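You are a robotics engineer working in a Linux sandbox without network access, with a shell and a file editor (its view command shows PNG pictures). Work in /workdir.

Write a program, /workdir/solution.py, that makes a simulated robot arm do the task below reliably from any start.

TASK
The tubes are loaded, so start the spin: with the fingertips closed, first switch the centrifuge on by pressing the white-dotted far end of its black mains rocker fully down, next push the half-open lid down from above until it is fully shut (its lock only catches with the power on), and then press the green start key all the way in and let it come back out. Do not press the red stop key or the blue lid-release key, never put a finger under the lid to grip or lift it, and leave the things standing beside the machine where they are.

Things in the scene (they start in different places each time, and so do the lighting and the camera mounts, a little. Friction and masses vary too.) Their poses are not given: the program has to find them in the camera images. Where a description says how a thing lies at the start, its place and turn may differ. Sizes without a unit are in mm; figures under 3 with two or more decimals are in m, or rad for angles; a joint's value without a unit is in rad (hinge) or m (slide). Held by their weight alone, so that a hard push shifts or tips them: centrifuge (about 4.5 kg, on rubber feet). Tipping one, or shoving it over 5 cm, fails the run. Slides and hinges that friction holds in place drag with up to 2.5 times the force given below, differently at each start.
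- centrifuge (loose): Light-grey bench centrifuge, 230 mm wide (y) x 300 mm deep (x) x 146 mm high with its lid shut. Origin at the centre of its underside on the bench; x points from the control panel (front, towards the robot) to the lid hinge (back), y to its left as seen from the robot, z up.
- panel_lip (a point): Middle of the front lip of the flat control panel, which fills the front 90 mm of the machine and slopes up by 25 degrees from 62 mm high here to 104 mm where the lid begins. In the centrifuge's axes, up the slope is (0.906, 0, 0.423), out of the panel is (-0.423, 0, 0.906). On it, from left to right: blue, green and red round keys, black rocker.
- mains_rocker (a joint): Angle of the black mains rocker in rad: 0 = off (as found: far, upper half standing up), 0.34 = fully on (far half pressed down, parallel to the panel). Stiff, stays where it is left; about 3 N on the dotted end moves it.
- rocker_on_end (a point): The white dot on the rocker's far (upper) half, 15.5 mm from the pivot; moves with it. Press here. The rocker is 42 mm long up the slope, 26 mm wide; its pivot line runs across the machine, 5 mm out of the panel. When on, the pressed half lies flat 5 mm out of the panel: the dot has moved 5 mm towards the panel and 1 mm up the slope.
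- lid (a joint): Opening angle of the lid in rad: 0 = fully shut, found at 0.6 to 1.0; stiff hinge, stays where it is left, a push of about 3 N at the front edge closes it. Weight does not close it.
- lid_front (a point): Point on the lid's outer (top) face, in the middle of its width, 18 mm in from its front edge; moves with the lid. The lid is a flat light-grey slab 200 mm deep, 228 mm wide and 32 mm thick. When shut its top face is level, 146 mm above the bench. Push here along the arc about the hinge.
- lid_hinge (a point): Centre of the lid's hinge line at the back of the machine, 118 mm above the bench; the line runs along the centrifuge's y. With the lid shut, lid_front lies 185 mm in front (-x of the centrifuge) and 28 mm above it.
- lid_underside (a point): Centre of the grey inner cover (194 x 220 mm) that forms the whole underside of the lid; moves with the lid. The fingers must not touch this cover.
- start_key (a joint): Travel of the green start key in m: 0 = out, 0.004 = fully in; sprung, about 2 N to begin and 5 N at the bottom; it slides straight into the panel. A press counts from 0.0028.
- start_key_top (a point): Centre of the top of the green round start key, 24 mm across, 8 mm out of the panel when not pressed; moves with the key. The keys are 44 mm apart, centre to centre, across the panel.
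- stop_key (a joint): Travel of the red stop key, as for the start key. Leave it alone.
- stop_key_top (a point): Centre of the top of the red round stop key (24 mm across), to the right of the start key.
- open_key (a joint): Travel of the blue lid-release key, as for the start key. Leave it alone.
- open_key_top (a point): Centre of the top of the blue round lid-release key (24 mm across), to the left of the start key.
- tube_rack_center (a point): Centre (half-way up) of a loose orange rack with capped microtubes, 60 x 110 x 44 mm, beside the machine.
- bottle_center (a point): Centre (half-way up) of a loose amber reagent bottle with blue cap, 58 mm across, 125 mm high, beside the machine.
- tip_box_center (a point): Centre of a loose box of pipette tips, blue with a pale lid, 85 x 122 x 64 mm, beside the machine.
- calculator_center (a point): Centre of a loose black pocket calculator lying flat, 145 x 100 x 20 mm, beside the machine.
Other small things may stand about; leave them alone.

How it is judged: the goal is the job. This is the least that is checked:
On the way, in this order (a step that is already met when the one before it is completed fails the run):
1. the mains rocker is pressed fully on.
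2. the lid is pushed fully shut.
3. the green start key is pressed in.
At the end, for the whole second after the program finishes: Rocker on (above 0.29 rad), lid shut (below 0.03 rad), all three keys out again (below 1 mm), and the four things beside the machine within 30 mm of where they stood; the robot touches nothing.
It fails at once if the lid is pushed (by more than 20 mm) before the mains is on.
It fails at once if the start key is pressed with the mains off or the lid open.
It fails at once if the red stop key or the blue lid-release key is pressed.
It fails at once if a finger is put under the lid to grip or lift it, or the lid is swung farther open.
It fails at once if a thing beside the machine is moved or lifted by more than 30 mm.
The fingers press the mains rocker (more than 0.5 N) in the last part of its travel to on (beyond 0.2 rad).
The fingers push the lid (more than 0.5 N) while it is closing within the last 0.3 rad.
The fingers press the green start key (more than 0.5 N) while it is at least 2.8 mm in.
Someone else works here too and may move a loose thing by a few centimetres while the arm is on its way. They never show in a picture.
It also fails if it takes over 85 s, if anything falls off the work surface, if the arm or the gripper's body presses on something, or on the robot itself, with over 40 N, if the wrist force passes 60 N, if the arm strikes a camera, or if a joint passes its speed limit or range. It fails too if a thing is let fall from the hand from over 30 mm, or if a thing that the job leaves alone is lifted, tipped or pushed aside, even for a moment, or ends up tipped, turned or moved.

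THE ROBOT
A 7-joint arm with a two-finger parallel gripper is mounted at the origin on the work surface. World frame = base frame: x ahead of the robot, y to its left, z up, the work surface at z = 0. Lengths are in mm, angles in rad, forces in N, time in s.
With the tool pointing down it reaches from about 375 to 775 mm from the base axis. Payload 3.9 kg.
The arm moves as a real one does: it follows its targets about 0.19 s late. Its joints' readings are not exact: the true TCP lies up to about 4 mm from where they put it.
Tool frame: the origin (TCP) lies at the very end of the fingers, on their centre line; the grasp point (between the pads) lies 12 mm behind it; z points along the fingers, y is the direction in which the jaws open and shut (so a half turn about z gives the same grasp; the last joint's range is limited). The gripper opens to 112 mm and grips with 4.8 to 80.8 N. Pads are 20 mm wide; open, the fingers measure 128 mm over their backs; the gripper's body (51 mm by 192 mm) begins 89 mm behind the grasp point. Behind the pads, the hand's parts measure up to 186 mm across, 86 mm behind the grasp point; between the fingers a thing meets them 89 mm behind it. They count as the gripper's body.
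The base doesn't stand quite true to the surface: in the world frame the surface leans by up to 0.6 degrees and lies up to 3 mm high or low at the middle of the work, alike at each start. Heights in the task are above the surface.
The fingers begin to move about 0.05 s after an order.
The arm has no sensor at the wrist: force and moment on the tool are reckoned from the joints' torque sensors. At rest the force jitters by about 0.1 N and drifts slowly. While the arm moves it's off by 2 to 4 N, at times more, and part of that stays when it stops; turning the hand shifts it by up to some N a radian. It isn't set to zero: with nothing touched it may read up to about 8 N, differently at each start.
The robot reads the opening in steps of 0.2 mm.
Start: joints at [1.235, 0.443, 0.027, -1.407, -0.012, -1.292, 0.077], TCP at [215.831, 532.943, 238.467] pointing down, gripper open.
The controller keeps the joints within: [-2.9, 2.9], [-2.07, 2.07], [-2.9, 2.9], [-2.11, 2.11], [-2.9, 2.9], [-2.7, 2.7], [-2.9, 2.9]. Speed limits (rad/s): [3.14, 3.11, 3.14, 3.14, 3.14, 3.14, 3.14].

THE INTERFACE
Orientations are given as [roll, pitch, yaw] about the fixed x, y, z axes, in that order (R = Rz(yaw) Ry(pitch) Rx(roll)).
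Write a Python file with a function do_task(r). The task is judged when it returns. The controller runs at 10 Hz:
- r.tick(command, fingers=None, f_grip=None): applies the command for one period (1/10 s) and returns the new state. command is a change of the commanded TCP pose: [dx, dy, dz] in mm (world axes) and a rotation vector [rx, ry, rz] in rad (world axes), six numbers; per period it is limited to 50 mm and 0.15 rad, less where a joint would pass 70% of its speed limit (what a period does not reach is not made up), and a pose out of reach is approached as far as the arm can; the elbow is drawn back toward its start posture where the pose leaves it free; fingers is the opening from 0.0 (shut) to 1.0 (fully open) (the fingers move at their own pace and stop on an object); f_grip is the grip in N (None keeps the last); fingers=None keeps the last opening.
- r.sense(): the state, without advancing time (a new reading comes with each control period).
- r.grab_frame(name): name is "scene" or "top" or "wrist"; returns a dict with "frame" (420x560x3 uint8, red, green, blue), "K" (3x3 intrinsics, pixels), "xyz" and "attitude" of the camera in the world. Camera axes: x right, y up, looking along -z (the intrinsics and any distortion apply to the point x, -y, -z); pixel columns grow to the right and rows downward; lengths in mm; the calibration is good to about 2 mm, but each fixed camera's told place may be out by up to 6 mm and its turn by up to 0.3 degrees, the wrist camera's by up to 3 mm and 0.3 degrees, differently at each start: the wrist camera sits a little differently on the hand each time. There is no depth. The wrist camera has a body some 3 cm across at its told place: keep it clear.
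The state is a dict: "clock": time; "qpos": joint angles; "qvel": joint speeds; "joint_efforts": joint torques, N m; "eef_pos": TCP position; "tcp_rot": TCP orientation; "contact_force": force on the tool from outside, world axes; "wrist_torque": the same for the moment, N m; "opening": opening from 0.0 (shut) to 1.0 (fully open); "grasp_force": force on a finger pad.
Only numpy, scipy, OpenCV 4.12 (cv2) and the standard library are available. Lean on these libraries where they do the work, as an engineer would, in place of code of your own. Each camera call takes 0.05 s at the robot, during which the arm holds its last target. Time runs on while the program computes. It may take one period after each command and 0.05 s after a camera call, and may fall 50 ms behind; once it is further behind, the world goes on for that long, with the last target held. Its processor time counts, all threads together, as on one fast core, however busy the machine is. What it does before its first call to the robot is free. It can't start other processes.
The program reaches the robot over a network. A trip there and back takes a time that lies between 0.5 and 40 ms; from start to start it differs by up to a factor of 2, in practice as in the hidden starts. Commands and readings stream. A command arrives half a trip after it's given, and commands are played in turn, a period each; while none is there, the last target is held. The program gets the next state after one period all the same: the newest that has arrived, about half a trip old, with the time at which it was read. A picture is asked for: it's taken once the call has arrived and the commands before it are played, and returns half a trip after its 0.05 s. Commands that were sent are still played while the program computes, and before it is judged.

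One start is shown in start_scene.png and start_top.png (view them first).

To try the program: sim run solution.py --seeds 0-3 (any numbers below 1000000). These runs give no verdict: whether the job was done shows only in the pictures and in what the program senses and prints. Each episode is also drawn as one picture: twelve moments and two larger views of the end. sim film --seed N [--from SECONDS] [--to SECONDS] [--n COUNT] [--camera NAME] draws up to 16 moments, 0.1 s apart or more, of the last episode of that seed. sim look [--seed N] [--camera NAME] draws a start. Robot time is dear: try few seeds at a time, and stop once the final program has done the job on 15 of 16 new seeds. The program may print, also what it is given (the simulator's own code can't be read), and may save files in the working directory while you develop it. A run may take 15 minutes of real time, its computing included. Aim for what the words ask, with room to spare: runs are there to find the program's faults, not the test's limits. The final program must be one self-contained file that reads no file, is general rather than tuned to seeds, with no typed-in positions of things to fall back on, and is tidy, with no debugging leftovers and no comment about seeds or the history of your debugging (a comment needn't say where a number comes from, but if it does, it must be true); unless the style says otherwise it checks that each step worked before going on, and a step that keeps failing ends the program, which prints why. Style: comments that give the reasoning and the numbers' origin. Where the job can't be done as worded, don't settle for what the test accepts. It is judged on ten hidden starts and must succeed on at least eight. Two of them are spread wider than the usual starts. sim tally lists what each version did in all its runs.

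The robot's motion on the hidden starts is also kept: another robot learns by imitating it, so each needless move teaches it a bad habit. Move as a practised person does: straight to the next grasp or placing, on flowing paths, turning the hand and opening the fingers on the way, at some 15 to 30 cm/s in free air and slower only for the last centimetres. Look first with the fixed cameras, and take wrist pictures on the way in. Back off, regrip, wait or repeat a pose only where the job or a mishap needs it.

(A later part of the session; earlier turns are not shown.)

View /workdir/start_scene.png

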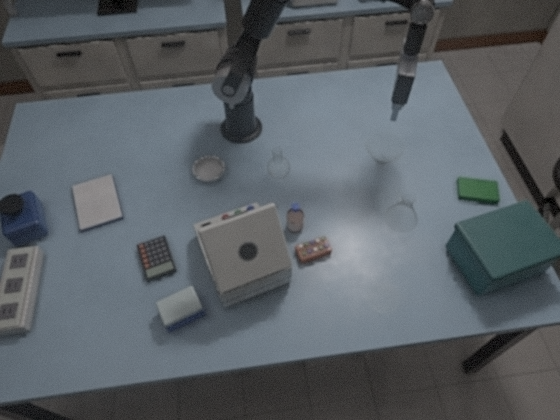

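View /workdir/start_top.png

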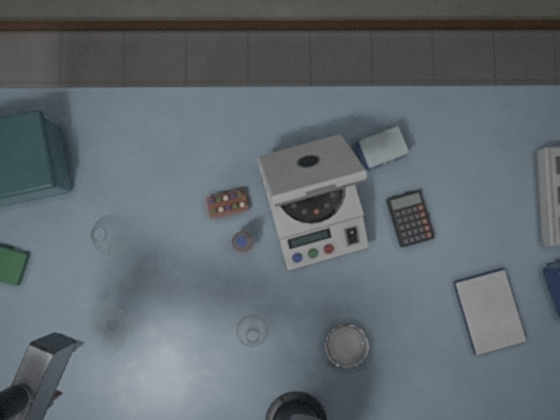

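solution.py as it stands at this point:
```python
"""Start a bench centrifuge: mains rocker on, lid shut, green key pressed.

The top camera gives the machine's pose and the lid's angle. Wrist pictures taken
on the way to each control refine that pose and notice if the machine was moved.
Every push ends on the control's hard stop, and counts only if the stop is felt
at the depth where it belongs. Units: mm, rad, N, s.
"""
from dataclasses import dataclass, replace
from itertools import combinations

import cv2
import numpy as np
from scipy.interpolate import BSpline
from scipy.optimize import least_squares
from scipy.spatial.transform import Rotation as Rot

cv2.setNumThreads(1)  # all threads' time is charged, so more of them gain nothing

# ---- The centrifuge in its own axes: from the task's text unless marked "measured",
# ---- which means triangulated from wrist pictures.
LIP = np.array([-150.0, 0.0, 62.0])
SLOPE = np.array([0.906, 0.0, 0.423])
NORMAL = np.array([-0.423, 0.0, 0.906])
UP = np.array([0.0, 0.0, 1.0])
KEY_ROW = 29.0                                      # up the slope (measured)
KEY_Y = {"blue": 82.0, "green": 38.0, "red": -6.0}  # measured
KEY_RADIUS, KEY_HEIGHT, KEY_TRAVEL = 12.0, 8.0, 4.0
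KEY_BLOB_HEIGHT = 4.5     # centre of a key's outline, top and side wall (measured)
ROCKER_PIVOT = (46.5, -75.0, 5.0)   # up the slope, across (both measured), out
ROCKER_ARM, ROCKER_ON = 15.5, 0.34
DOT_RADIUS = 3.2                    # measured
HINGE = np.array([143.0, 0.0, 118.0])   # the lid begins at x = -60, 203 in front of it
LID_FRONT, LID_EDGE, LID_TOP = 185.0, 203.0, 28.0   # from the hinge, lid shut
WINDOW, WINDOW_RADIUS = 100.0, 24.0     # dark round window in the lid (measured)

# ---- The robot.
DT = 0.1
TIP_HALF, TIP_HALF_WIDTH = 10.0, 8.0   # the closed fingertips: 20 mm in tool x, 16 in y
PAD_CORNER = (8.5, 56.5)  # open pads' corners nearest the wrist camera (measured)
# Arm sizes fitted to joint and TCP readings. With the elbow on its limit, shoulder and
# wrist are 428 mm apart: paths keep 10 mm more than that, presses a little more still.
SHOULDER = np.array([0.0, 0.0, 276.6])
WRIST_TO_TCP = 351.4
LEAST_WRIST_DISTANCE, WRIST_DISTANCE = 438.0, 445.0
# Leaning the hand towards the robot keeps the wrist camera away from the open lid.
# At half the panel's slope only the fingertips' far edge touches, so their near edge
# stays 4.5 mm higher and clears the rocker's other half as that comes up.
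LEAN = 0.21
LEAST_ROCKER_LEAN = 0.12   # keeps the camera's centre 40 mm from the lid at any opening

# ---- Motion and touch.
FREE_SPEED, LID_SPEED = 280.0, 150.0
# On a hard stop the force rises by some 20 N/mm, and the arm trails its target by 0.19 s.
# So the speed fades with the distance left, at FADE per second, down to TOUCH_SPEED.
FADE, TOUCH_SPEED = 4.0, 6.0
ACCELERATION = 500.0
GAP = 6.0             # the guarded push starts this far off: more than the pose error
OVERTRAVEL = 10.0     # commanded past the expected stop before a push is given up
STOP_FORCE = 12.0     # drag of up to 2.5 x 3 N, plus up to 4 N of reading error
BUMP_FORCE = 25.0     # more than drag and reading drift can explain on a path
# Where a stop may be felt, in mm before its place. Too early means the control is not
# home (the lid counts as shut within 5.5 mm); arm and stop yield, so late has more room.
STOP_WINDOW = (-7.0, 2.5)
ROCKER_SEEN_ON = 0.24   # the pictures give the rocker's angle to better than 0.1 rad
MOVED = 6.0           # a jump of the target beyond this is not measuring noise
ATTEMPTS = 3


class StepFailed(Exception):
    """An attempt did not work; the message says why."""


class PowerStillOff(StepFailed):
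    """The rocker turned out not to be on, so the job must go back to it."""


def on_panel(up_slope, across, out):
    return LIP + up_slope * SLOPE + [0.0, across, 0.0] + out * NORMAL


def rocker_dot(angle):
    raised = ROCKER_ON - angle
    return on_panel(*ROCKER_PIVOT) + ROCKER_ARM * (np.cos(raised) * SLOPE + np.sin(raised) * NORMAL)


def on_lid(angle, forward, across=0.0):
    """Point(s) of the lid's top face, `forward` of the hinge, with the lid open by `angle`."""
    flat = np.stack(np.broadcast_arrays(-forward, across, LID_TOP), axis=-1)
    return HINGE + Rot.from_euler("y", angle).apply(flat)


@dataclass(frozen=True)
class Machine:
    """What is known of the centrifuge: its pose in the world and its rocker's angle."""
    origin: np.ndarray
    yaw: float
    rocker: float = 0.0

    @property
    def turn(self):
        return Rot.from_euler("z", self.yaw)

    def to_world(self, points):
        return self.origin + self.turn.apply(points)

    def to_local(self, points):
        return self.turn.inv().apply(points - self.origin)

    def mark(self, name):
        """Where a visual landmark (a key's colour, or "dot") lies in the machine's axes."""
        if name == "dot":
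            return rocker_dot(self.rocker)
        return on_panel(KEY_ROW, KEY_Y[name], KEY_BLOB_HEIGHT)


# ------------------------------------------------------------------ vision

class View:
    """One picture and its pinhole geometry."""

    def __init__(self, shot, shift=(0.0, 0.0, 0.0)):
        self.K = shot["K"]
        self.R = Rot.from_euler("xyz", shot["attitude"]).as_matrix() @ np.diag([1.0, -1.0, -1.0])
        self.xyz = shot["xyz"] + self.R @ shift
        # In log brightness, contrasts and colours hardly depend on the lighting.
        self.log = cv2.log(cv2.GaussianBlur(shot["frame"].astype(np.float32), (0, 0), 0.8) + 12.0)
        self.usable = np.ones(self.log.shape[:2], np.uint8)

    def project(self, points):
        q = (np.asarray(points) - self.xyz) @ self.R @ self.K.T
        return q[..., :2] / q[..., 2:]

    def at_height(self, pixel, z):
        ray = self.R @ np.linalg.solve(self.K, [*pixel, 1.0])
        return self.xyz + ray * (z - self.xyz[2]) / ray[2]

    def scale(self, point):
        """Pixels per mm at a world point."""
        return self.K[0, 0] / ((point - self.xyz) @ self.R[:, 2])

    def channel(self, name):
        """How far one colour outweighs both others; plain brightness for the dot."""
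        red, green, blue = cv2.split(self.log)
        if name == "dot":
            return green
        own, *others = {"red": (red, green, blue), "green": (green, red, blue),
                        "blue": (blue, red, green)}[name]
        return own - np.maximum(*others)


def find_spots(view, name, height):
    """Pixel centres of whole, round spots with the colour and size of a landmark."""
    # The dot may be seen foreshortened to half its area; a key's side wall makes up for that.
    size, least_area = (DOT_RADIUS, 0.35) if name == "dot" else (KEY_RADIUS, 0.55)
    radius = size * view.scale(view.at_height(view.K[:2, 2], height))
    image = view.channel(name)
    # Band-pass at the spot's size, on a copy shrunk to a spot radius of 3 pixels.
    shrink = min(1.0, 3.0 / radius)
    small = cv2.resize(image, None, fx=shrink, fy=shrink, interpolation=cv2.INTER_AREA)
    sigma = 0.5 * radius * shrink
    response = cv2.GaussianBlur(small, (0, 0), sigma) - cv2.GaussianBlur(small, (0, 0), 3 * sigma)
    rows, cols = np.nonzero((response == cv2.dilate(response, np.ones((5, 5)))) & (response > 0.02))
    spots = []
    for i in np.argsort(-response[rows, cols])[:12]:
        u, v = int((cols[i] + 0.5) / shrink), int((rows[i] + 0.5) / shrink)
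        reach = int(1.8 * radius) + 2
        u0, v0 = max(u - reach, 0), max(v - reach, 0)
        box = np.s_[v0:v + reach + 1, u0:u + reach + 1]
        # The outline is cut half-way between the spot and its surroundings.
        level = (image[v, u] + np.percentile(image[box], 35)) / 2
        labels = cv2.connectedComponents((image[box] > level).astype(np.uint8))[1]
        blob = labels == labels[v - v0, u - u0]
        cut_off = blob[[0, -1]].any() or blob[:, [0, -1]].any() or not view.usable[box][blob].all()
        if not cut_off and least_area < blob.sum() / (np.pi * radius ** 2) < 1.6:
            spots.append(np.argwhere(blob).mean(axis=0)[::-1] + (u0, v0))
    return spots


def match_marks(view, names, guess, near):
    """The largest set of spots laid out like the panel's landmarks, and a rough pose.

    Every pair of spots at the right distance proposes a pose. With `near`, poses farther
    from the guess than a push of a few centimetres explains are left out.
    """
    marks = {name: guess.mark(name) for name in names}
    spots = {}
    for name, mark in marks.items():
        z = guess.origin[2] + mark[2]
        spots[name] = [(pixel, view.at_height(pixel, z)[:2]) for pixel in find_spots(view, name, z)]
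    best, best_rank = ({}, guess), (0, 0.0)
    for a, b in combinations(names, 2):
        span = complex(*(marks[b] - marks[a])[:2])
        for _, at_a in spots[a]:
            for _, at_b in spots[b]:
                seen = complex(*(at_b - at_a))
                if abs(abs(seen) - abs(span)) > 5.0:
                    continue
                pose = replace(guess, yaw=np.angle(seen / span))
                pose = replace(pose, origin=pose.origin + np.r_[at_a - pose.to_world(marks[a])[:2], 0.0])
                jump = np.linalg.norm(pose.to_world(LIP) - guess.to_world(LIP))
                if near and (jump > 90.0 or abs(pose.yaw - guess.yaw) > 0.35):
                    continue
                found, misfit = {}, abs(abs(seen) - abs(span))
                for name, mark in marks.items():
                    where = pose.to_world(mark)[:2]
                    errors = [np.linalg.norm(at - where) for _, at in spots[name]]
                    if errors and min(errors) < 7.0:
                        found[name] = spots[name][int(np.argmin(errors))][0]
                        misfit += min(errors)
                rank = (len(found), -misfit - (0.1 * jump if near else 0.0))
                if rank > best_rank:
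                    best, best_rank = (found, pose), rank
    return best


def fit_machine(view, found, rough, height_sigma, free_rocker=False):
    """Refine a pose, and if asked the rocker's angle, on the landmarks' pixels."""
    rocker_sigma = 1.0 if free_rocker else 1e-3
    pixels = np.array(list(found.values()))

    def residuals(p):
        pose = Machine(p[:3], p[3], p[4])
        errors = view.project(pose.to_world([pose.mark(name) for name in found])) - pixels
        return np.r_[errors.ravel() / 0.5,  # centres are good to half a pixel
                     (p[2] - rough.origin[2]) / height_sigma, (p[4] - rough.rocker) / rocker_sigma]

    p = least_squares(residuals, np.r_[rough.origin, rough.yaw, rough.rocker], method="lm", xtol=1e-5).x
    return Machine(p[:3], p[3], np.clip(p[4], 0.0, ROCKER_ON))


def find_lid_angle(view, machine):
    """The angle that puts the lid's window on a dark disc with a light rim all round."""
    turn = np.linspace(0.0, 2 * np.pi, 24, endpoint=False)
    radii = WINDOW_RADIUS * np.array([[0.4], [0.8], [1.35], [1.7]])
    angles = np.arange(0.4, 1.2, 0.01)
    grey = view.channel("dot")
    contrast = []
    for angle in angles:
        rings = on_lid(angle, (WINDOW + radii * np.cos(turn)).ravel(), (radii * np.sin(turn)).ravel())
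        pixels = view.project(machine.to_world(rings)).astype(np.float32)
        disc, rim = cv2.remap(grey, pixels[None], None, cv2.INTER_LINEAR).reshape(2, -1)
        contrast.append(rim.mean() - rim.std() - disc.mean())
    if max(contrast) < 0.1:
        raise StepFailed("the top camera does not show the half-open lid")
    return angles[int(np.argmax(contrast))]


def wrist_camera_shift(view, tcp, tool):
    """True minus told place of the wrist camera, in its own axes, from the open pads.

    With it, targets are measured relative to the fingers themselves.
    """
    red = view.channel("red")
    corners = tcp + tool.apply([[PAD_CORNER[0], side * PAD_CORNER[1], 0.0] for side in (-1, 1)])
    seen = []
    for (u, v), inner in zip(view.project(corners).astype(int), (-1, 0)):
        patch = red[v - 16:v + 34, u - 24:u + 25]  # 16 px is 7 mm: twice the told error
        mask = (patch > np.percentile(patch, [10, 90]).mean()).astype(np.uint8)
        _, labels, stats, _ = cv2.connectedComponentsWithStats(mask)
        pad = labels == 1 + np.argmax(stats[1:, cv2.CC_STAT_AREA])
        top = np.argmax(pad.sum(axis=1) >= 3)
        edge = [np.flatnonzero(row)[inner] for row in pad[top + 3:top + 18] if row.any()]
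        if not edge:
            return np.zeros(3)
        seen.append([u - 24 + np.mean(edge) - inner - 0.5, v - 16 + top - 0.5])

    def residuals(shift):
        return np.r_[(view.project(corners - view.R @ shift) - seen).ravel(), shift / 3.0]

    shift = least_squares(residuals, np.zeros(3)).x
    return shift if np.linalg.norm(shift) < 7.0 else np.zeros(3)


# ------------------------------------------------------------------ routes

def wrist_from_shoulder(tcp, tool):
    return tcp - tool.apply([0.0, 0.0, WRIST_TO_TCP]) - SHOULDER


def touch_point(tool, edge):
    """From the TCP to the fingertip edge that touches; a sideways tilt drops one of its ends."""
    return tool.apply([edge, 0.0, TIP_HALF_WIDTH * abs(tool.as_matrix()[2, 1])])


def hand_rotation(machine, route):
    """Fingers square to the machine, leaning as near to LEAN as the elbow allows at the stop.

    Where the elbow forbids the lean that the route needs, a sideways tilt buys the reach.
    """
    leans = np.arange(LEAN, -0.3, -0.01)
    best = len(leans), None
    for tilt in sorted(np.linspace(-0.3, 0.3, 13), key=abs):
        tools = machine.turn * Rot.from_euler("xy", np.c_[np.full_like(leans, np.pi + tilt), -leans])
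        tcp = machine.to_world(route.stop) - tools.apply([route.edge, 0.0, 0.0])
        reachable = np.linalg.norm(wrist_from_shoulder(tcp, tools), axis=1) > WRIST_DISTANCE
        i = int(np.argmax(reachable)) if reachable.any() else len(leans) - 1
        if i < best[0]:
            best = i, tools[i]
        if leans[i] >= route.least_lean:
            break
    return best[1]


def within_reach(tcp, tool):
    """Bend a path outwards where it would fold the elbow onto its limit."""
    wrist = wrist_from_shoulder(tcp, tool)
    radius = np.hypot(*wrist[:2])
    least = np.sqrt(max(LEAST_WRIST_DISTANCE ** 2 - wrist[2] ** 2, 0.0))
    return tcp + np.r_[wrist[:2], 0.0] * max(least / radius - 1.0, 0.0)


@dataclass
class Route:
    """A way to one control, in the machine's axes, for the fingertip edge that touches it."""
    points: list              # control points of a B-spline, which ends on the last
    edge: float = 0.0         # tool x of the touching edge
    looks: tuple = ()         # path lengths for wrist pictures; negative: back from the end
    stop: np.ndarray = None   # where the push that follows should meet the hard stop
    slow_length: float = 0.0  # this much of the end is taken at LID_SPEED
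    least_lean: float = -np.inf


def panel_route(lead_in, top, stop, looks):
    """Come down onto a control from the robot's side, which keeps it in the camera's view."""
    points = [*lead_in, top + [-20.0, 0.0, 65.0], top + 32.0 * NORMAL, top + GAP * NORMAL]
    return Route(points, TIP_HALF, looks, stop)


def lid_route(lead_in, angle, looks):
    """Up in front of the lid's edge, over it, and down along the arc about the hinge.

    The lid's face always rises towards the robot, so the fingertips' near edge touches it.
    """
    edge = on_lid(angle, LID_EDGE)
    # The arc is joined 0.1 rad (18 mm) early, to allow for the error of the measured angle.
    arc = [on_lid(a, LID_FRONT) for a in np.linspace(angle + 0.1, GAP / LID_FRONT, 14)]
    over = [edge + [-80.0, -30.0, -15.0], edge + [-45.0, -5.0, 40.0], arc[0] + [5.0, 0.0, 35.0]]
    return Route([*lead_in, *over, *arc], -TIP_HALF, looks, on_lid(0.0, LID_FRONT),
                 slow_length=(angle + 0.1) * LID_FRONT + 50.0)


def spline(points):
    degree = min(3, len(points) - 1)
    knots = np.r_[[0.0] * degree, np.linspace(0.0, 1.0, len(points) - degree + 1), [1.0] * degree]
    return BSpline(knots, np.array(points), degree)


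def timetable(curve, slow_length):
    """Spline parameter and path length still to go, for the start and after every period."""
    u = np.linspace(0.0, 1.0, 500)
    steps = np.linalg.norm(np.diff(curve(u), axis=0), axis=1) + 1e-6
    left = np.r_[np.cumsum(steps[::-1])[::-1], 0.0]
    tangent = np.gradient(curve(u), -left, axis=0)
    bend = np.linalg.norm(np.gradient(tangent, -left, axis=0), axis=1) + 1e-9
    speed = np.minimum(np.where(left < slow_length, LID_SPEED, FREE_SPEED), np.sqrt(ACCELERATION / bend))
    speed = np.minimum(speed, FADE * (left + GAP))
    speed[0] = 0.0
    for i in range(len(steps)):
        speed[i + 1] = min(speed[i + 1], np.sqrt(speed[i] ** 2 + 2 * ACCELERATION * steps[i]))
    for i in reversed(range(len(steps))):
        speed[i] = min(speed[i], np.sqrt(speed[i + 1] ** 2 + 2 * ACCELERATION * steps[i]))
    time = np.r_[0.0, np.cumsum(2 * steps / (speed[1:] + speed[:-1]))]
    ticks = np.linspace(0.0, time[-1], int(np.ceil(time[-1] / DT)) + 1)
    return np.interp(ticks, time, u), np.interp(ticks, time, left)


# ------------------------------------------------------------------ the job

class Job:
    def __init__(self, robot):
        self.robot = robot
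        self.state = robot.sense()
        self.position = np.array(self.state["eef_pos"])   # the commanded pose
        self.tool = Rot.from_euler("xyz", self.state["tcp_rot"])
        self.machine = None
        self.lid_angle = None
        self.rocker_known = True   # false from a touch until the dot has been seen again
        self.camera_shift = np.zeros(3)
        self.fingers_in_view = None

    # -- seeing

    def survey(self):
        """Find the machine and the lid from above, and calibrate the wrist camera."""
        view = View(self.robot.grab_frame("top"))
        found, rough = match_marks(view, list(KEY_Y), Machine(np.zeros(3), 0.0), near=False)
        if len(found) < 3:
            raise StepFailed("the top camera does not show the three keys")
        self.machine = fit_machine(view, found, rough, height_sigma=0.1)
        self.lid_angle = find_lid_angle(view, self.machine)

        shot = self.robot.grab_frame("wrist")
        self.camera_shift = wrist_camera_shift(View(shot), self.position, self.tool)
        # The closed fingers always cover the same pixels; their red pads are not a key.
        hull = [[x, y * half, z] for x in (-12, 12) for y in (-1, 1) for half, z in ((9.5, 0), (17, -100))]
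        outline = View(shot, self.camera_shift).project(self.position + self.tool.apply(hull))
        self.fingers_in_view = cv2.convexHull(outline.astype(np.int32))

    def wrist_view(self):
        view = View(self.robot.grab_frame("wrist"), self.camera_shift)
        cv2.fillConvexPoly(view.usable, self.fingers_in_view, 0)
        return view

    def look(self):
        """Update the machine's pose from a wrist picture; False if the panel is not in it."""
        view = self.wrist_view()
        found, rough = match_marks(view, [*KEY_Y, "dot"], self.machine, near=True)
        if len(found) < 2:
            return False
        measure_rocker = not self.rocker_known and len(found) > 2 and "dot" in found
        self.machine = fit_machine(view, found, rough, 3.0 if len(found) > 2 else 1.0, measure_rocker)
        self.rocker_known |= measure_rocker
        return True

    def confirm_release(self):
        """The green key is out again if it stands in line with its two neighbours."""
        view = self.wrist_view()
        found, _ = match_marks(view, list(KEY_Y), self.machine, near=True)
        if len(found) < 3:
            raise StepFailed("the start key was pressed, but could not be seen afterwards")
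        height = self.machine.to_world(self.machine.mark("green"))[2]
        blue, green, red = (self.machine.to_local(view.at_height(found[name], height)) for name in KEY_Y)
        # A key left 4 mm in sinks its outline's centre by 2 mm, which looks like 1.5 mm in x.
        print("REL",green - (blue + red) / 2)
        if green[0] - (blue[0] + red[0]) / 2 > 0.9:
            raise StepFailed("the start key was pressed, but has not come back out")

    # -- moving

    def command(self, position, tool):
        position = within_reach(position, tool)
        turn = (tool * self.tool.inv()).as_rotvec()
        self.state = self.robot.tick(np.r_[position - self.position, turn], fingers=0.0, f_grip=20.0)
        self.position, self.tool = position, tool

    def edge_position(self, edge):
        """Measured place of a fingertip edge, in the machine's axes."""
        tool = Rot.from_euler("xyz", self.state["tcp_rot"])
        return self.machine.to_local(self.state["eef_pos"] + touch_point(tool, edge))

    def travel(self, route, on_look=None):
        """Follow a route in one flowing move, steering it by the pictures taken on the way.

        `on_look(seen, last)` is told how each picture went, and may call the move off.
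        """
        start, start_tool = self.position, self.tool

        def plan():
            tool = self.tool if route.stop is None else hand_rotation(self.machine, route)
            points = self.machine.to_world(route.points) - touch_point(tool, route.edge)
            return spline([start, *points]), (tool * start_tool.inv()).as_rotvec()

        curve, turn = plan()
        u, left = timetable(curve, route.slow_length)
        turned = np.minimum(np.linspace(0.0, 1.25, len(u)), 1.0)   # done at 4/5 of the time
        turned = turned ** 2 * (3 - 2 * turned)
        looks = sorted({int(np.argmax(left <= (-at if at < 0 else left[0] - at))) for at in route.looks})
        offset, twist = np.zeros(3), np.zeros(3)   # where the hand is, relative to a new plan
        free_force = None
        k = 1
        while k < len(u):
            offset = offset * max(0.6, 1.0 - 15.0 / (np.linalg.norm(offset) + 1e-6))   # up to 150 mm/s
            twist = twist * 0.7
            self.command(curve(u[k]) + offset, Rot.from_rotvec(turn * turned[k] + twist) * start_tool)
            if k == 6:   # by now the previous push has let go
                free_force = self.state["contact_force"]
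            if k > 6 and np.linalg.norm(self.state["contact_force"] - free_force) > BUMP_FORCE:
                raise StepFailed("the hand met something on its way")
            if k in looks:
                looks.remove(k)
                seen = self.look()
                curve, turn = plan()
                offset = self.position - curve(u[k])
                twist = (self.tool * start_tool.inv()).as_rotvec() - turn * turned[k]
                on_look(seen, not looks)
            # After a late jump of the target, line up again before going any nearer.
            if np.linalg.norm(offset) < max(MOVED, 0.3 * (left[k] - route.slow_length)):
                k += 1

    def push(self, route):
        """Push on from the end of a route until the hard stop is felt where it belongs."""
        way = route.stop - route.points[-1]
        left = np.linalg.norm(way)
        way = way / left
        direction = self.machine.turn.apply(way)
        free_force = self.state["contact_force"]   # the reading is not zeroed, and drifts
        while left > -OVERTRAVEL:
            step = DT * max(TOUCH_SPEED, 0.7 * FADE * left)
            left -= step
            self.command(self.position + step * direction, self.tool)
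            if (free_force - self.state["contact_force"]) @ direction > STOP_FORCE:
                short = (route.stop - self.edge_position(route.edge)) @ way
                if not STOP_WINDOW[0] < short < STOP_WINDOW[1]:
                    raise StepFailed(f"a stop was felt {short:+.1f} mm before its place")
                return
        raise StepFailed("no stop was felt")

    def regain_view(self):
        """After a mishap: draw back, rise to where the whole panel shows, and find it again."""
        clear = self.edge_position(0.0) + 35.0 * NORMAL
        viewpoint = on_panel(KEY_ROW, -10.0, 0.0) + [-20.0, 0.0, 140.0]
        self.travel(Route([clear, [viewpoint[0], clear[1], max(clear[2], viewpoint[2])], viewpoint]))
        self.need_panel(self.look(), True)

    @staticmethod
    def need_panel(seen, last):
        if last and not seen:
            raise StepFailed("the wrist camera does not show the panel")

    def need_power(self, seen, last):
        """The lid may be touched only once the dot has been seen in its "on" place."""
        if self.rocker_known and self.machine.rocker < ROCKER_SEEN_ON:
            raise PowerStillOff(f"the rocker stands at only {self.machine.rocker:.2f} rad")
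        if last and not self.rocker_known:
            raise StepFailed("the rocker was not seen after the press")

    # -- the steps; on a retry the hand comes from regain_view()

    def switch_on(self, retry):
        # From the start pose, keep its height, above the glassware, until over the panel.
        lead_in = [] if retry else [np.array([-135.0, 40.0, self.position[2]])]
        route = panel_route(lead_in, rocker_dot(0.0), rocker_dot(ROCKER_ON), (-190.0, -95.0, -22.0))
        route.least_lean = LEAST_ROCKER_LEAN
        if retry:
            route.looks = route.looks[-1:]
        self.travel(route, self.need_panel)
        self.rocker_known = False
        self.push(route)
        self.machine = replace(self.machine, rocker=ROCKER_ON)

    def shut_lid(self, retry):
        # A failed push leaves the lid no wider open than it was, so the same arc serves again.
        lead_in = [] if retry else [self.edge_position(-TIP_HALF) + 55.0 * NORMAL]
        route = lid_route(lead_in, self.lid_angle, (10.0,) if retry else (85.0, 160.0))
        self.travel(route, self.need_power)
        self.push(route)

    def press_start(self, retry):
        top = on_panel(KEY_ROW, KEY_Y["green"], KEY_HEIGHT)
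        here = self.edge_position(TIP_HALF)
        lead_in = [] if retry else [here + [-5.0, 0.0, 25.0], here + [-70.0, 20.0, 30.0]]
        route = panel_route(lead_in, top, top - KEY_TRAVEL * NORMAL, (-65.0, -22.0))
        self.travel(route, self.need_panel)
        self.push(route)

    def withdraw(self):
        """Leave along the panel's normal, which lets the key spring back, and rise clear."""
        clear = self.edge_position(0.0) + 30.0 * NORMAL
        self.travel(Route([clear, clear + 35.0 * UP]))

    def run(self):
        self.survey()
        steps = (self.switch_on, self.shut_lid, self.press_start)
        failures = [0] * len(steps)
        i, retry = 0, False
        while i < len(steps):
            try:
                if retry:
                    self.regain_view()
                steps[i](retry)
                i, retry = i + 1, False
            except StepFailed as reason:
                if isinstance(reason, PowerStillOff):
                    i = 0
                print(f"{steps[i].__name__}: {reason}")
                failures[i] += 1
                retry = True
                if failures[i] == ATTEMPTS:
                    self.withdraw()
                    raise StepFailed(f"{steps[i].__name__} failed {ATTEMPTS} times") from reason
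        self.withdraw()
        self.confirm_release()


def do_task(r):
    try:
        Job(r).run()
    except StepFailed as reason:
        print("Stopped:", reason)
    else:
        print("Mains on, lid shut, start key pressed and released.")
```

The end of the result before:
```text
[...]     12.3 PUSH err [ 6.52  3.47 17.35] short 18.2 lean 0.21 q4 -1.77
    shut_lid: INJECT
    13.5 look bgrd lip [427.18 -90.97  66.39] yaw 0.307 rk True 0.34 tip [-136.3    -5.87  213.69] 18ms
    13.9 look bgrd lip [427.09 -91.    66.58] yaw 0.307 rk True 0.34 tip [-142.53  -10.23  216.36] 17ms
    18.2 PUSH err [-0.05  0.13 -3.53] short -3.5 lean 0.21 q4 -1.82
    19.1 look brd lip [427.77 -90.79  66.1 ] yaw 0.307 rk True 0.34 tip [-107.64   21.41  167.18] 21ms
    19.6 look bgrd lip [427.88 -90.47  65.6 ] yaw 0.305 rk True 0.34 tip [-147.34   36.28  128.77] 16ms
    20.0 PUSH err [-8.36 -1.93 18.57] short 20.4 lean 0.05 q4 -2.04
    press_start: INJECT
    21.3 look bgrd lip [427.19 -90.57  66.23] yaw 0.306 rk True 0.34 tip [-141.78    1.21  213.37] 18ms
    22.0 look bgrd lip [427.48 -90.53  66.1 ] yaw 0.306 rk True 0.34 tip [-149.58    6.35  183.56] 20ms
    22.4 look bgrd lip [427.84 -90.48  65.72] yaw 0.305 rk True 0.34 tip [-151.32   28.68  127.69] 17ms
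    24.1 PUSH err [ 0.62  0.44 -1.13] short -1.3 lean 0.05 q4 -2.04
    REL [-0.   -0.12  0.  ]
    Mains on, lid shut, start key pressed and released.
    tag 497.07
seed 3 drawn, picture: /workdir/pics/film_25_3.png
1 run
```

```bash
cd /workdir; cat > ed.py <<'E'
s=open('solution.py').read()
def rep(a,b):
    global s
    assert s.count(a)==1,a
    s=s.replace(a,b)
rep('''        print("REL",green - (blue + red) / 2)\n''','')
rep("which looks like 1.5 mm in x.","seen from here as 1.3 mm in x.")
rep("/ 2 > 0.9:","/ 2 > 0.7:")
rep("which means triangulated from wrist pictures.","which means taken from wrist pictures.")
rep("# On a hard stop the force rises by some 20 N/mm, and the arm trails its target by 0.19 s.\n# So the speed","# On a hard stop each commanded mm adds about 10 N, and the arm trails its target by 0.19 s.\n# So the speed")
rep("centre 40 mm from the lid at any opening","centre about 40 mm from the lid")
rep("FREE_SPEED, LID_SPEED = 280.0, 150.0\n","FREE_SPEED, LID_SPEED = 280.0, 150.0   # a practised person's 15 to 30 cm/s\n")
rep("ACCELERATION = 500.0\n","ACCELERATION = 500.0  # along the path and in its bends\n")
rep('''        if len(found) < 2:
            return False
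''','''        if len(found) < 2:
            return False
        # Height shows only as scale, so with just two landmarks the earlier value weighs more.
''')
rep('''        self.machine = fit_machine(view, found, rough, height_sigma=0.1)
''','''        # From so far away height cannot be told from scale: the machine stands on z = 0.
        self.machine = fit_machine(view, found, rough, height_sigma=0.1)
''')
rep('''        route = lid_route(lead_in, self.lid_angle, (10.0,) if retry else (85.0, 160.0))
''','''        # The pictures are taken early on the way up, before the fingers hide the keys.
        route = lid_route(lead_in, self.lid_angle, (10.0,) if retry else (85.0, 160.0))
''')
rep('''    """Come down onto a control from the robot's side, which keeps it in the camera's view."""
''','''    """Come down onto a control from the robot's side, which keeps it in the camera's view.

    The fingertips' far edge touches first, because the panel slopes more than the hand leans.
    """
''')
rep('''    if max(contrast) < 0.1:
''','''    if max(contrast) < 0.1:   # the window gives about 0.5 or more
''')
rep('''    def command(self, position, tool):
''','''    def command(self, position, tool):
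        """One period towards a pose. The fingers close on the first move and stay closed."""
''')
open('solution.py','w').write(s)
E
python3 ed.py; cat solution.py; python3 -c "
import pickle,glob,numpy as np
for f in glob.glob('data/r_*'):
    q=np.array([s['qpos'] for _,s,_ in pickle.load(open(f,'rb'))['log']]);print(np.abs(q).max(0).round(2))"
```

```text
"""Start a bench centrifuge: mains rocker on, lid shut, green key pressed.

The top camera gives the machine's pose and the lid's angle. Wrist pictures taken
on the way to each control refine that pose and notice if the machine was moved.
Every push ends on the control's hard stop, and counts only if the stop is felt
at the depth where it belongs. Units: mm, rad, N, s.
"""
from dataclasses import dataclass, replace
from itertools import combinations

import cv2
import numpy as np
from scipy.interpolate import BSpline
from scipy.optimize import least_squares
from scipy.spatial.transform import Rotation as Rot

cv2.setNumThreads(1)  # all threads' time is charged, so more of them gain nothing

# ---- The centrifuge in its own axes: from the task's text unless marked "measured",
# ---- which means taken from wrist pictures.
LIP = np.array([-150.0, 0.0, 62.0])
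SLOPE = np.array([0.906, 0.0, 0.423])
NORMAL = np.array([-0.423, 0.0, 0.906])
UP = np.array([0.0, 0.0, 1.0])
KEY_ROW = 29.0                                      # up the slope (measured)
KEY_Y = {"blue": 82.0, "green": 38.0, "red": -6.0}  # measured
KEY_RADIUS, KEY_HEIGHT, KEY_TRAVEL = 12.0, 8.0, 4.0
KEY_BLOB_HEIGHT = 4.5     # centre of a key's outline, top and side wall (measured)
ROCKER_PIVOT = (46.5, -75.0, 5.0)   # up the slope, across (both measured), out
ROCKER_ARM, ROCKER_ON = 15.5, 0.34
DOT_RADIUS = 3.2                    # measured
HINGE = np.array([143.0, 0.0, 118.0])   # the lid begins at x = -60, 203 in front of it
LID_FRONT, LID_EDGE, LID_TOP = 185.0, 203.0, 28.0   # from the hinge, lid shut
WINDOW, WINDOW_RADIUS = 100.0, 24.0     # dark round window in the lid (measured)

# ---- The robot.
DT = 0.1
TIP_HALF, TIP_HALF_WIDTH = 10.0, 8.0   # the closed fingertips: 20 mm in tool x, 16 in y
PAD_CORNER = (8.5, 56.5)  # open pads' corners nearest the wrist camera (measured)
# Arm sizes fitted to joint and TCP readings. With the elbow on its limit, shoulder and
# wrist are 428 mm apart: paths keep 10 mm more than that, presses a little more still.
SHOULDER = np.array([0.0, 0.0, 276.6])
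WRIST_TO_TCP = 351.4
LEAST_WRIST_DISTANCE, WRIST_DISTANCE = 438.0, 445.0
# Leaning the hand towards the robot keeps the wrist camera away from the open lid.
# At half the panel's slope only the fingertips' far edge touches, so their near edge
# stays 4.5 mm higher and clears the rocker's other half as that comes up.
LEAN = 0.21
LEAST_ROCKER_LEAN = 0.12   # keeps the camera's centre about 40 mm from the lid

# ---- Motion and touch.
FREE_SPEED, LID_SPEED = 280.0, 150.0   # a practised person's 15 to 30 cm/s
# On a hard stop each commanded mm adds about 10 N, and the arm trails its target by 0.19 s.
# So the speed fades with the distance left, at FADE per second, down to TOUCH_SPEED.
FADE, TOUCH_SPEED = 4.0, 6.0
ACCELERATION = 500.0  # along the path and in its bends
GAP = 6.0             # the guarded push starts this far off: more than the pose error
OVERTRAVEL = 10.0     # commanded past the expected stop before a push is given up
STOP_FORCE = 12.0     # drag of up to 2.5 x 3 N, plus up to 4 N of reading error
BUMP_FORCE = 25.0     # more than drag and reading drift can explain on a path
# Where a stop may be felt, in mm before its place. Too early means the control is not
# home (the lid counts as shut within 5.5 mm); arm and stop yield, so late has more room.
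STOP_WINDOW = (-7.0, 2.5)
ROCKER_SEEN_ON = 0.24   # the pictures give the rocker's angle to better than 0.1 rad
MOVED = 6.0           # a jump of the target beyond this is not measuring noise
ATTEMPTS = 3


class StepFailed(Exception):
    """An attempt did not work; the message says why."""


class PowerStillOff(StepFailed):
    """The rocker turned out not to be on, so the job must go back to it."""


def on_panel(up_slope, across, out):
    return LIP + up_slope * SLOPE + [0.0, across, 0.0] + out * NORMAL


def rocker_dot(angle):
    raised = ROCKER_ON - angle
    return on_panel(*ROCKER_PIVOT) + ROCKER_ARM * (np.cos(raised) * SLOPE + np.sin(raised) * NORMAL)


def on_lid(angle, forward, across=0.0):
    """Point(s) of the lid's top face, `forward` of the hinge, with the lid open by `angle`."""
    flat = np.stack(np.broadcast_arrays(-forward, across, LID_TOP), axis=-1)
    return HINGE + Rot.from_euler("y", angle).apply(flat)


@dataclass(frozen=True)
class Machine:
    """What is known of the centrifuge: its pose in the world and its rocker's angle."""
    origin: np.ndarray
    yaw: float
    rocker: float = 0.0

    @property
    def turn(self):
        return Rot.from_euler("z", self.yaw)

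    def to_world(self, points):
        return self.origin + self.turn.apply(points)

    def to_local(self, points):
        return self.turn.inv().apply(points - self.origin)

    def mark(self, name):
        """Where a visual landmark (a key's colour, or "dot") lies in the machine's axes."""
        if name == "dot":
            return rocker_dot(self.rocker)
        return on_panel(KEY_ROW, KEY_Y[name], KEY_BLOB_HEIGHT)


# ------------------------------------------------------------------ vision

class View:
    """One picture and its pinhole geometry."""

    def __init__(self, shot, shift=(0.0, 0.0, 0.0)):
        self.K = shot["K"]
        self.R = Rot.from_euler("xyz", shot["attitude"]).as_matrix() @ np.diag([1.0, -1.0, -1.0])
        self.xyz = shot["xyz"] + self.R @ shift
        # In log brightness, contrasts and colours hardly depend on the lighting.
        self.log = cv2.log(cv2.GaussianBlur(shot["frame"].astype(np.float32), (0, 0), 0.8) + 12.0)
        self.usable = np.ones(self.log.shape[:2], np.uint8)

    def project(self, points):
        q = (np.asarray(points) - self.xyz) @ self.R @ self.K.T
        return q[..., :2] / q[..., 2:]

    def at_height(self, pixel, z):
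        ray = self.R @ np.linalg.solve(self.K, [*pixel, 1.0])
        return self.xyz + ray * (z - self.xyz[2]) / ray[2]

    def scale(self, point):
        """Pixels per mm at a world point."""
        return self.K[0, 0] / ((point - self.xyz) @ self.R[:, 2])

    def channel(self, name):
        """How far one colour outweighs both others; plain brightness for the dot."""
        red, green, blue = cv2.split(self.log)
        if name == "dot":
            return green
        own, *others = {"red": (red, green, blue), "green": (green, red, blue),
                        "blue": (blue, red, green)}[name]
        return own - np.maximum(*others)


def find_spots(view, name, height):
    """Pixel centres of whole, round spots with the colour and size of a landmark."""
    # The dot may be seen foreshortened to half its area; a key's side wall makes up for that.
    size, least_area = (DOT_RADIUS, 0.35) if name == "dot" else (KEY_RADIUS, 0.55)
    radius = size * view.scale(view.at_height(view.K[:2, 2], height))
    image = view.channel(name)
    # Band-pass at the spot's size, on a copy shrunk to a spot radius of 3 pixels.
    shrink = min(1.0, 3.0 / radius)
    small = cv2.resize(image, None, fx=shrink, fy=shrink, interpolation=cv2.INTER_AREA)
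    sigma = 0.5 * radius * shrink
    response = cv2.GaussianBlur(small, (0, 0), sigma) - cv2.GaussianBlur(small, (0, 0), 3 * sigma)
    rows, cols = np.nonzero((response == cv2.dilate(response, np.ones((5, 5)))) & (response > 0.02))
    spots = []
    for i in np.argsort(-response[rows, cols])[:12]:
        u, v = int((cols[i] + 0.5) / shrink), int((rows[i] + 0.5) / shrink)
        reach = int(1.8 * radius) + 2
        u0, v0 = max(u - reach, 0), max(v - reach, 0)
        box = np.s_[v0:v + reach + 1, u0:u + reach + 1]
        # The outline is cut half-way between the spot and its surroundings.
        level = (image[v, u] + np.percentile(image[box], 35)) / 2
        labels = cv2.connectedComponents((image[box] > level).astype(np.uint8))[1]
        blob = labels == labels[v - v0, u - u0]
        cut_off = blob[[0, -1]].any() or blob[:, [0, -1]].any() or not view.usable[box][blob].all()
        if not cut_off and least_area < blob.sum() / (np.pi * radius ** 2) < 1.6:
            spots.append(np.argwhere(blob).mean(axis=0)[::-1] + (u0, v0))
    return spots


def match_marks(view, names, guess, near):
    """The largest set of spots laid out like the panel's landmarks, and a rough pose.

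    Every pair of spots at the right distance proposes a pose. With `near`, poses farther
    from the guess than a push of a few centimetres explains are left out.
    """
    marks = {name: guess.mark(name) for name in names}
    spots = {}
    for name, mark in marks.items():
        z = guess.origin[2] + mark[2]
        spots[name] = [(pixel, view.at_height(pixel, z)[:2]) for pixel in find_spots(view, name, z)]
    best, best_rank = ({}, guess), (0, 0.0)
    for a, b in combinations(names, 2):
        span = complex(*(marks[b] - marks[a])[:2])
        for _, at_a in spots[a]:
            for _, at_b in spots[b]:
                seen = complex(*(at_b - at_a))
                if abs(abs(seen) - abs(span)) > 5.0:
                    continue
                pose = replace(guess, yaw=np.angle(seen / span))
                pose = replace(pose, origin=pose.origin + np.r_[at_a - pose.to_world(marks[a])[:2], 0.0])
                jump = np.linalg.norm(pose.to_world(LIP) - guess.to_world(LIP))
                if near and (jump > 90.0 or abs(pose.yaw - guess.yaw) > 0.35):
                    continue
                found, misfit = {}, abs(abs(seen) - abs(span))
                for name, mark in marks.items():
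                    where = pose.to_world(mark)[:2]
                    errors = [np.linalg.norm(at - where) for _, at in spots[name]]
                    if errors and min(errors) < 7.0:
                        found[name] = spots[name][int(np.argmin(errors))][0]
                        misfit += min(errors)
                rank = (len(found), -misfit - (0.1 * jump if near else 0.0))
                if rank > best_rank:
                    best, best_rank = (found, pose), rank
    return best


def fit_machine(view, found, rough, height_sigma, free_rocker=False):
    """Refine a pose, and if asked the rocker's angle, on the landmarks' pixels."""
    rocker_sigma = 1.0 if free_rocker else 1e-3
    pixels = np.array(list(found.values()))

    def residuals(p):
        pose = Machine(p[:3], p[3], p[4])
        errors = view.project(pose.to_world([pose.mark(name) for name in found])) - pixels
        return np.r_[errors.ravel() / 0.5,  # centres are good to half a pixel
                     (p[2] - rough.origin[2]) / height_sigma, (p[4] - rough.rocker) / rocker_sigma]

    p = least_squares(residuals, np.r_[rough.origin, rough.yaw, rough.rocker], method="lm", xtol=1e-5).x
    return Machine(p[:3], p[3], np.clip(p[4], 0.0, ROCKER_ON))


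def find_lid_angle(view, machine):
    """The angle that puts the lid's window on a dark disc with a light rim all round."""
    turn = np.linspace(0.0, 2 * np.pi, 24, endpoint=False)
    radii = WINDOW_RADIUS * np.array([[0.4], [0.8], [1.35], [1.7]])
    angles = np.arange(0.4, 1.2, 0.01)
    grey = view.channel("dot")
    contrast = []
    for angle in angles:
        rings = on_lid(angle, (WINDOW + radii * np.cos(turn)).ravel(), (radii * np.sin(turn)).ravel())
        pixels = view.project(machine.to_world(rings)).astype(np.float32)
        disc, rim = cv2.remap(grey, pixels[None], None, cv2.INTER_LINEAR).reshape(2, -1)
        contrast.append(rim.mean() - rim.std() - disc.mean())
    if max(contrast) < 0.1:   # the window gives about 0.5 or more
        raise StepFailed("the top camera does not show the half-open lid")
    return angles[int(np.argmax(contrast))]


def wrist_camera_shift(view, tcp, tool):
    """True minus told place of the wrist camera, in its own axes, from the open pads.

    With it, targets are measured relative to the fingers themselves.
    """
    red = view.channel("red")
    corners = tcp + tool.apply([[PAD_CORNER[0], side * PAD_CORNER[1], 0.0] for side in (-1, 1)])
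    seen = []
    for (u, v), inner in zip(view.project(corners).astype(int), (-1, 0)):
        patch = red[v - 16:v + 34, u - 24:u + 25]  # 16 px is 7 mm: twice the told error
        mask = (patch > np.percentile(patch, [10, 90]).mean()).astype(np.uint8)
        _, labels, stats, _ = cv2.connectedComponentsWithStats(mask)
        pad = labels == 1 + np.argmax(stats[1:, cv2.CC_STAT_AREA])
        top = np.argmax(pad.sum(axis=1) >= 3)
        edge = [np.flatnonzero(row)[inner] for row in pad[top + 3:top + 18] if row.any()]
        if not edge:
            return np.zeros(3)
        seen.append([u - 24 + np.mean(edge) - inner - 0.5, v - 16 + top - 0.5])

    def residuals(shift):
        return np.r_[(view.project(corners - view.R @ shift) - seen).ravel(), shift / 3.0]

    shift = least_squares(residuals, np.zeros(3)).x
    return shift if np.linalg.norm(shift) < 7.0 else np.zeros(3)


# ------------------------------------------------------------------ routes

def wrist_from_shoulder(tcp, tool):
    return tcp - tool.apply([0.0, 0.0, WRIST_TO_TCP]) - SHOULDER


def touch_point(tool, edge):
    """From the TCP to the fingertip edge that touches; a sideways tilt drops one of its ends."""
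    return tool.apply([edge, 0.0, TIP_HALF_WIDTH * abs(tool.as_matrix()[2, 1])])


def hand_rotation(machine, route):
    """Fingers square to the machine, leaning as near to LEAN as the elbow allows at the stop.

    Where the elbow forbids the lean that the route needs, a sideways tilt buys the reach.
    """
    leans = np.arange(LEAN, -0.3, -0.01)
    best = len(leans), None
    for tilt in sorted(np.linspace(-0.3, 0.3, 13), key=abs):
        tools = machine.turn * Rot.from_euler("xy", np.c_[np.full_like(leans, np.pi + tilt), -leans])
        tcp = machine.to_world(route.stop) - tools.apply([route.edge, 0.0, 0.0])
        reachable = np.linalg.norm(wrist_from_shoulder(tcp, tools), axis=1) > WRIST_DISTANCE
        i = int(np.argmax(reachable)) if reachable.any() else len(leans) - 1
        if i < best[0]:
            best = i, tools[i]
        if leans[i] >= route.least_lean:
            break
    return best[1]


def within_reach(tcp, tool):
    """Bend a path outwards where it would fold the elbow onto its limit."""
    wrist = wrist_from_shoulder(tcp, tool)
    radius = np.hypot(*wrist[:2])
    least = np.sqrt(max(LEAST_WRIST_DISTANCE ** 2 - wrist[2] ** 2, 0.0))
    return tcp + np.r_[wrist[:2], 0.0] * max(least / radius - 1.0, 0.0)


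@dataclass
class Route:
    """A way to one control, in the machine's axes, for the fingertip edge that touches it."""
    points: list              # control points of a B-spline, which ends on the last
    edge: float = 0.0         # tool x of the touching edge
    looks: tuple = ()         # path lengths for wrist pictures; negative: back from the end
    stop: np.ndarray = None   # where the push that follows should meet the hard stop
    slow_length: float = 0.0  # this much of the end is taken at LID_SPEED
    least_lean: float = -np.inf


def panel_route(lead_in, top, stop, looks):
    """Come down onto a control from the robot's side, which keeps it in the camera's view.

    The fingertips' far edge touches first, because the panel slopes more than the hand leans.
    """
    points = [*lead_in, top + [-20.0, 0.0, 65.0], top + 32.0 * NORMAL, top + GAP * NORMAL]
    return Route(points, TIP_HALF, looks, stop)


def lid_route(lead_in, angle, looks):
    """Up in front of the lid's edge, over it, and down along the arc about the hinge.

    The lid's face always rises towards the robot, so the fingertips' near edge touches it.
    """
    edge = on_lid(angle, LID_EDGE)
    # The arc is joined 0.1 rad (18 mm) early, to allow for the error of the measured angle.
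    arc = [on_lid(a, LID_FRONT) for a in np.linspace(angle + 0.1, GAP / LID_FRONT, 14)]
    over = [edge + [-80.0, -30.0, -15.0], edge + [-45.0, -5.0, 40.0], arc[0] + [5.0, 0.0, 35.0]]
    return Route([*lead_in, *over, *arc], -TIP_HALF, looks, on_lid(0.0, LID_FRONT),
                 slow_length=(angle + 0.1) * LID_FRONT + 50.0)


def spline(points):
    degree = min(3, len(points) - 1)
    knots = np.r_[[0.0] * degree, np.linspace(0.0, 1.0, len(points) - degree + 1), [1.0] * degree]
    return BSpline(knots, np.array(points), degree)


def timetable(curve, slow_length):
    """Spline parameter and path length still to go, for the start and after every period."""
    u = np.linspace(0.0, 1.0, 500)
    steps = np.linalg.norm(np.diff(curve(u), axis=0), axis=1) + 1e-6
    left = np.r_[np.cumsum(steps[::-1])[::-1], 0.0]
    tangent = np.gradient(curve(u), -left, axis=0)
    bend = np.linalg.norm(np.gradient(tangent, -left, axis=0), axis=1) + 1e-9
    speed = np.minimum(np.where(left < slow_length, LID_SPEED, FREE_SPEED), np.sqrt(ACCELERATION / bend))
    speed = np.minimum(speed, FADE * (left + GAP))
    speed[0] = 0.0
    for i in range(len(steps)):
        speed[i + 1] = min(speed[i + 1], np.sqrt(speed[i] ** 2 + 2 * ACCELERATION * steps[i]))
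    for i in reversed(range(len(steps))):
        speed[i] = min(speed[i], np.sqrt(speed[i + 1] ** 2 + 2 * ACCELERATION * steps[i]))
    time = np.r_[0.0, np.cumsum(2 * steps / (speed[1:] + speed[:-1]))]
    ticks = np.linspace(0.0, time[-1], int(np.ceil(time[-1] / DT)) + 1)
    return np.interp(ticks, time, u), np.interp(ticks, time, left)


# ------------------------------------------------------------------ the job

class Job:
    def __init__(self, robot):
        self.robot = robot
        self.state = robot.sense()
        self.position = np.array(self.state["eef_pos"])   # the commanded pose
        self.tool = Rot.from_euler("xyz", self.state["tcp_rot"])
        self.machine = None
        self.lid_angle = None
        self.rocker_known = True   # false from a touch until the dot has been seen again
        self.camera_shift = np.zeros(3)
        self.fingers_in_view = None

    # -- seeing

    def survey(self):
        """Find the machine and the lid from above, and calibrate the wrist camera."""
        view = View(self.robot.grab_frame("top"))
        found, rough = match_marks(view, list(KEY_Y), Machine(np.zeros(3), 0.0), near=False)
        if len(found) < 3:
            raise StepFailed("the top camera does not show the three keys")
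        # From so far away height cannot be told from scale: the machine stands on z = 0.
        self.machine = fit_machine(view, found, rough, height_sigma=0.1)
        self.lid_angle = find_lid_angle(view, self.machine)

        shot = self.robot.grab_frame("wrist")
        self.camera_shift = wrist_camera_shift(View(shot), self.position, self.tool)
        # The closed fingers always cover the same pixels; their red pads are not a key.
        hull = [[x, y * half, z] for x in (-12, 12) for y in (-1, 1) for half, z in ((9.5, 0), (17, -100))]
        outline = View(shot, self.camera_shift).project(self.position + self.tool.apply(hull))
        self.fingers_in_view = cv2.convexHull(outline.astype(np.int32))

    def wrist_view(self):
        view = View(self.robot.grab_frame("wrist"), self.camera_shift)
        cv2.fillConvexPoly(view.usable, self.fingers_in_view, 0)
        return view

    def look(self):
        """Update the machine's pose from a wrist picture; False if the panel is not in it."""
        view = self.wrist_view()
        found, rough = match_marks(view, [*KEY_Y, "dot"], self.machine, near=True)
        if len(found) < 2:
            return False
        # Height shows only as scale, so with just two landmarks the earlier value weighs more.
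        measure_rocker = not self.rocker_known and len(found) > 2 and "dot" in found
        self.machine = fit_machine(view, found, rough, 3.0 if len(found) > 2 else 1.0, measure_rocker)
        self.rocker_known |= measure_rocker
        return True

    def confirm_release(self):
        """The green key is out again if it stands in line with its two neighbours."""
        view = self.wrist_view()
        found, _ = match_marks(view, list(KEY_Y), self.machine, near=True)
        if len(found) < 3:
            raise StepFailed("the start key was pressed, but could not be seen afterwards")
        height = self.machine.to_world(self.machine.mark("green"))[2]
        blue, green, red = (self.machine.to_local(view.at_height(found[name], height)) for name in KEY_Y)
        # A key left 4 mm in sinks its outline's centre by 2 mm, seen from here as 1.3 mm in x.
        if green[0] - (blue[0] + red[0]) / 2 > 0.7:
            raise StepFailed("the start key was pressed, but has not come back out")

    # -- moving

    def command(self, position, tool):
        """One period towards a pose. The fingers close on the first move and stay closed."""
        position = within_reach(position, tool)
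        turn = (tool * self.tool.inv()).as_rotvec()
        self.state = self.robot.tick(np.r_[position - self.position, turn], fingers=0.0, f_grip=20.0)
        self.position, self.tool = position, tool

    def edge_position(self, edge):
        """Measured place of a fingertip edge, in the machine's axes."""
        tool = Rot.from_euler("xyz", self.state["tcp_rot"])
        return self.machine.to_local(self.state["eef_pos"] + touch_point(tool, edge))

    def travel(self, route, on_look=None):
        """Follow a route in one flowing move, steering it by the pictures taken on the way.

        `on_look(seen, last)` is told how each picture went, and may call the move off.
        """
        start, start_tool = self.position, self.tool

        def plan():
            tool = self.tool if route.stop is None else hand_rotation(self.machine, route)
            points = self.machine.to_world(route.points) - touch_point(tool, route.edge)
            return spline([start, *points]), (tool * start_tool.inv()).as_rotvec()

        curve, turn = plan()
        u, left = timetable(curve, route.slow_length)
        turned = np.minimum(np.linspace(0.0, 1.25, len(u)), 1.0)   # done at 4/5 of the time
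        turned = turned ** 2 * (3 - 2 * turned)
        looks = sorted({int(np.argmax(left <= (-at if at < 0 else left[0] - at))) for at in route.looks})
        offset, twist = np.zeros(3), np.zeros(3)   # where the hand is, relative to a new plan
        free_force = None
        k = 1
        while k < len(u):
            offset = offset * max(0.6, 1.0 - 15.0 / (np.linalg.norm(offset) + 1e-6))   # up to 150 mm/s
            twist = twist * 0.7
            self.command(curve(u[k]) + offset, Rot.from_rotvec(turn * turned[k] + twist) * start_tool)
            if k == 6:   # by now the previous push has let go
                free_force = self.state["contact_force"]
            if k > 6 and np.linalg.norm(self.state["contact_force"] - free_force) > BUMP_FORCE:
                raise StepFailed("the hand met something on its way")
            if k in looks:
                looks.remove(k)
                seen = self.look()
                curve, turn = plan()
                offset = self.position - curve(u[k])
                twist = (self.tool * start_tool.inv()).as_rotvec() - turn * turned[k]
                on_look(seen, not looks)
            # After a late jump of the target, line up again before going any nearer.
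            if np.linalg.norm(offset) < max(MOVED, 0.3 * (left[k] - route.slow_length)):
                k += 1

    def push(self, route):
        """Push on from the end of a route until the hard stop is felt where it belongs."""
        way = route.stop - route.points[-1]
        left = np.linalg.norm(way)
        way = way / left
        direction = self.machine.turn.apply(way)
        free_force = self.state["contact_force"]   # the reading is not zeroed, and drifts
        while left > -OVERTRAVEL:
            step = DT * max(TOUCH_SPEED, 0.7 * FADE * left)
            left -= step
            self.command(self.position + step * direction, self.tool)
            if (free_force - self.state["contact_force"]) @ direction > STOP_FORCE:
                short = (route.stop - self.edge_position(route.edge)) @ way
                if not STOP_WINDOW[0] < short < STOP_WINDOW[1]:
                    raise StepFailed(f"a stop was felt {short:+.1f} mm before its place")
                return
        raise StepFailed("no stop was felt")

    def regain_view(self):
        """After a mishap: draw back, rise to where the whole panel shows, and find it again."""
        clear = self.edge_position(0.0) + 35.0 * NORMAL
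        viewpoint = on_panel(KEY_ROW, -10.0, 0.0) + [-20.0, 0.0, 140.0]
        self.travel(Route([clear, [viewpoint[0], clear[1], max(clear[2], viewpoint[2])], viewpoint]))
        self.need_panel(self.look(), True)

    @staticmethod
    def need_panel(seen, last):
        if last and not seen:
            raise StepFailed("the wrist camera does not show the panel")

    def need_power(self, seen, last):
        """The lid may be touched only once the dot has been seen in its "on" place."""
        if self.rocker_known and self.machine.rocker < ROCKER_SEEN_ON:
            raise PowerStillOff(f"the rocker stands at only {self.machine.rocker:.2f} rad")
        if last and not self.rocker_known:
            raise StepFailed("the rocker was not seen after the press")

    # -- the steps; on a retry the hand comes from regain_view()

    def switch_on(self, retry):
        # From the start pose, keep its height, above the glassware, until over the panel.
        lead_in = [] if retry else [np.array([-135.0, 40.0, self.position[2]])]
        route = panel_route(lead_in, rocker_dot(0.0), rocker_dot(ROCKER_ON), (-190.0, -95.0, -22.0))
        route.least_lean = LEAST_ROCKER_LEAN
        if retry:
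            route.looks = route.looks[-1:]
        self.travel(route, self.need_panel)
        self.rocker_known = False
        self.push(route)
        self.machine = replace(self.machine, rocker=ROCKER_ON)

    def shut_lid(self, retry):
        # A failed push leaves the lid no wider open than it was, so the same arc serves again.
        lead_in = [] if retry else [self.edge_position(-TIP_HALF) + 55.0 * NORMAL]
        # The pictures are taken early on the way up, before the fingers hide the keys.
        route = lid_route(lead_in, self.lid_angle, (10.0,) if retry else (85.0, 160.0))
        self.travel(route, self.need_power)
        self.push(route)

    def press_start(self, retry):
        top = on_panel(KEY_ROW, KEY_Y["green"], KEY_HEIGHT)
        here = self.edge_position(TIP_HALF)
        lead_in = [] if retry else [here + [-5.0, 0.0, 25.0], here + [-70.0, 20.0, 30.0]]
        route = panel_route(lead_in, top, top - KEY_TRAVEL * NORMAL, (-65.0, -22.0))
        self.travel(route, self.need_panel)
        self.push(route)

    def withdraw(self):
        """Leave along the panel's normal, which lets the key spring back, and rise clear."""
        clear = self.edge_position(0.0) + 30.0 * NORMAL
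        self.travel(Route([clear, clear + 35.0 * UP]))

    def run(self):
        self.survey()
        steps = (self.switch_on, self.shut_lid, self.press_start)
        failures = [0] * len(steps)
        i, retry = 0, False
        while i < len(steps):
            try:
                if retry:
                    self.regain_view()
                steps[i](retry)
                i, retry = i + 1, False
            except StepFailed as reason:
                if isinstance(reason, PowerStillOff):
                    i = 0
                print(f"{steps[i].__name__}: {reason}")
                failures[i] += 1
                retry = True
                if failures[i] == ATTEMPTS:
                    self.withdraw()
                    raise StepFailed(f"{steps[i].__name__} failed {ATTEMPTS} times") from reason
        self.withdraw()
        self.confirm_release()


def do_task(r):
    try:
        Job(r).run()
    except StepFailed as reason:
        print("Stopped:", reason)
    else:
        print("Mains on, lid shut, start key pressed and released.")
[1.23 0.55 0.43 2.01 0.26 1.32 0.39]
[1.23 0.47 0.63 2.03 0.45 1.31 0.86]
[1.23 0.44 0.52 2.03 0.3  1.29 0.32]
[1.23 0.49 0.41 2.04 0.25 1.29 0.3 ]
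[1.23 0.5  0.47 1.99 0.18 1.37 1.26]
[1.23 0.49 0.59 2.03 0.09 1.31 0.66]
[1.23 0.48 0.47 2.03 0.35 1.29 0.56]
[1.23 0.49 0.38 2.03 0.35 1.33 0.98]
[1.23 0.5  0.48 2.04 0.18 1.29 0.73]
[1.23 0.44 0.4  2.03 0.33 1.29 0.61]
[1.23 0.54 0.61 2.02 0.46 1.29 1.31]
[1.23 0.46 0.62 2.04 0.45 1.29 0.98]
[1.23 0.58 0.47 1.95 0.38 1.33 1.05]
```

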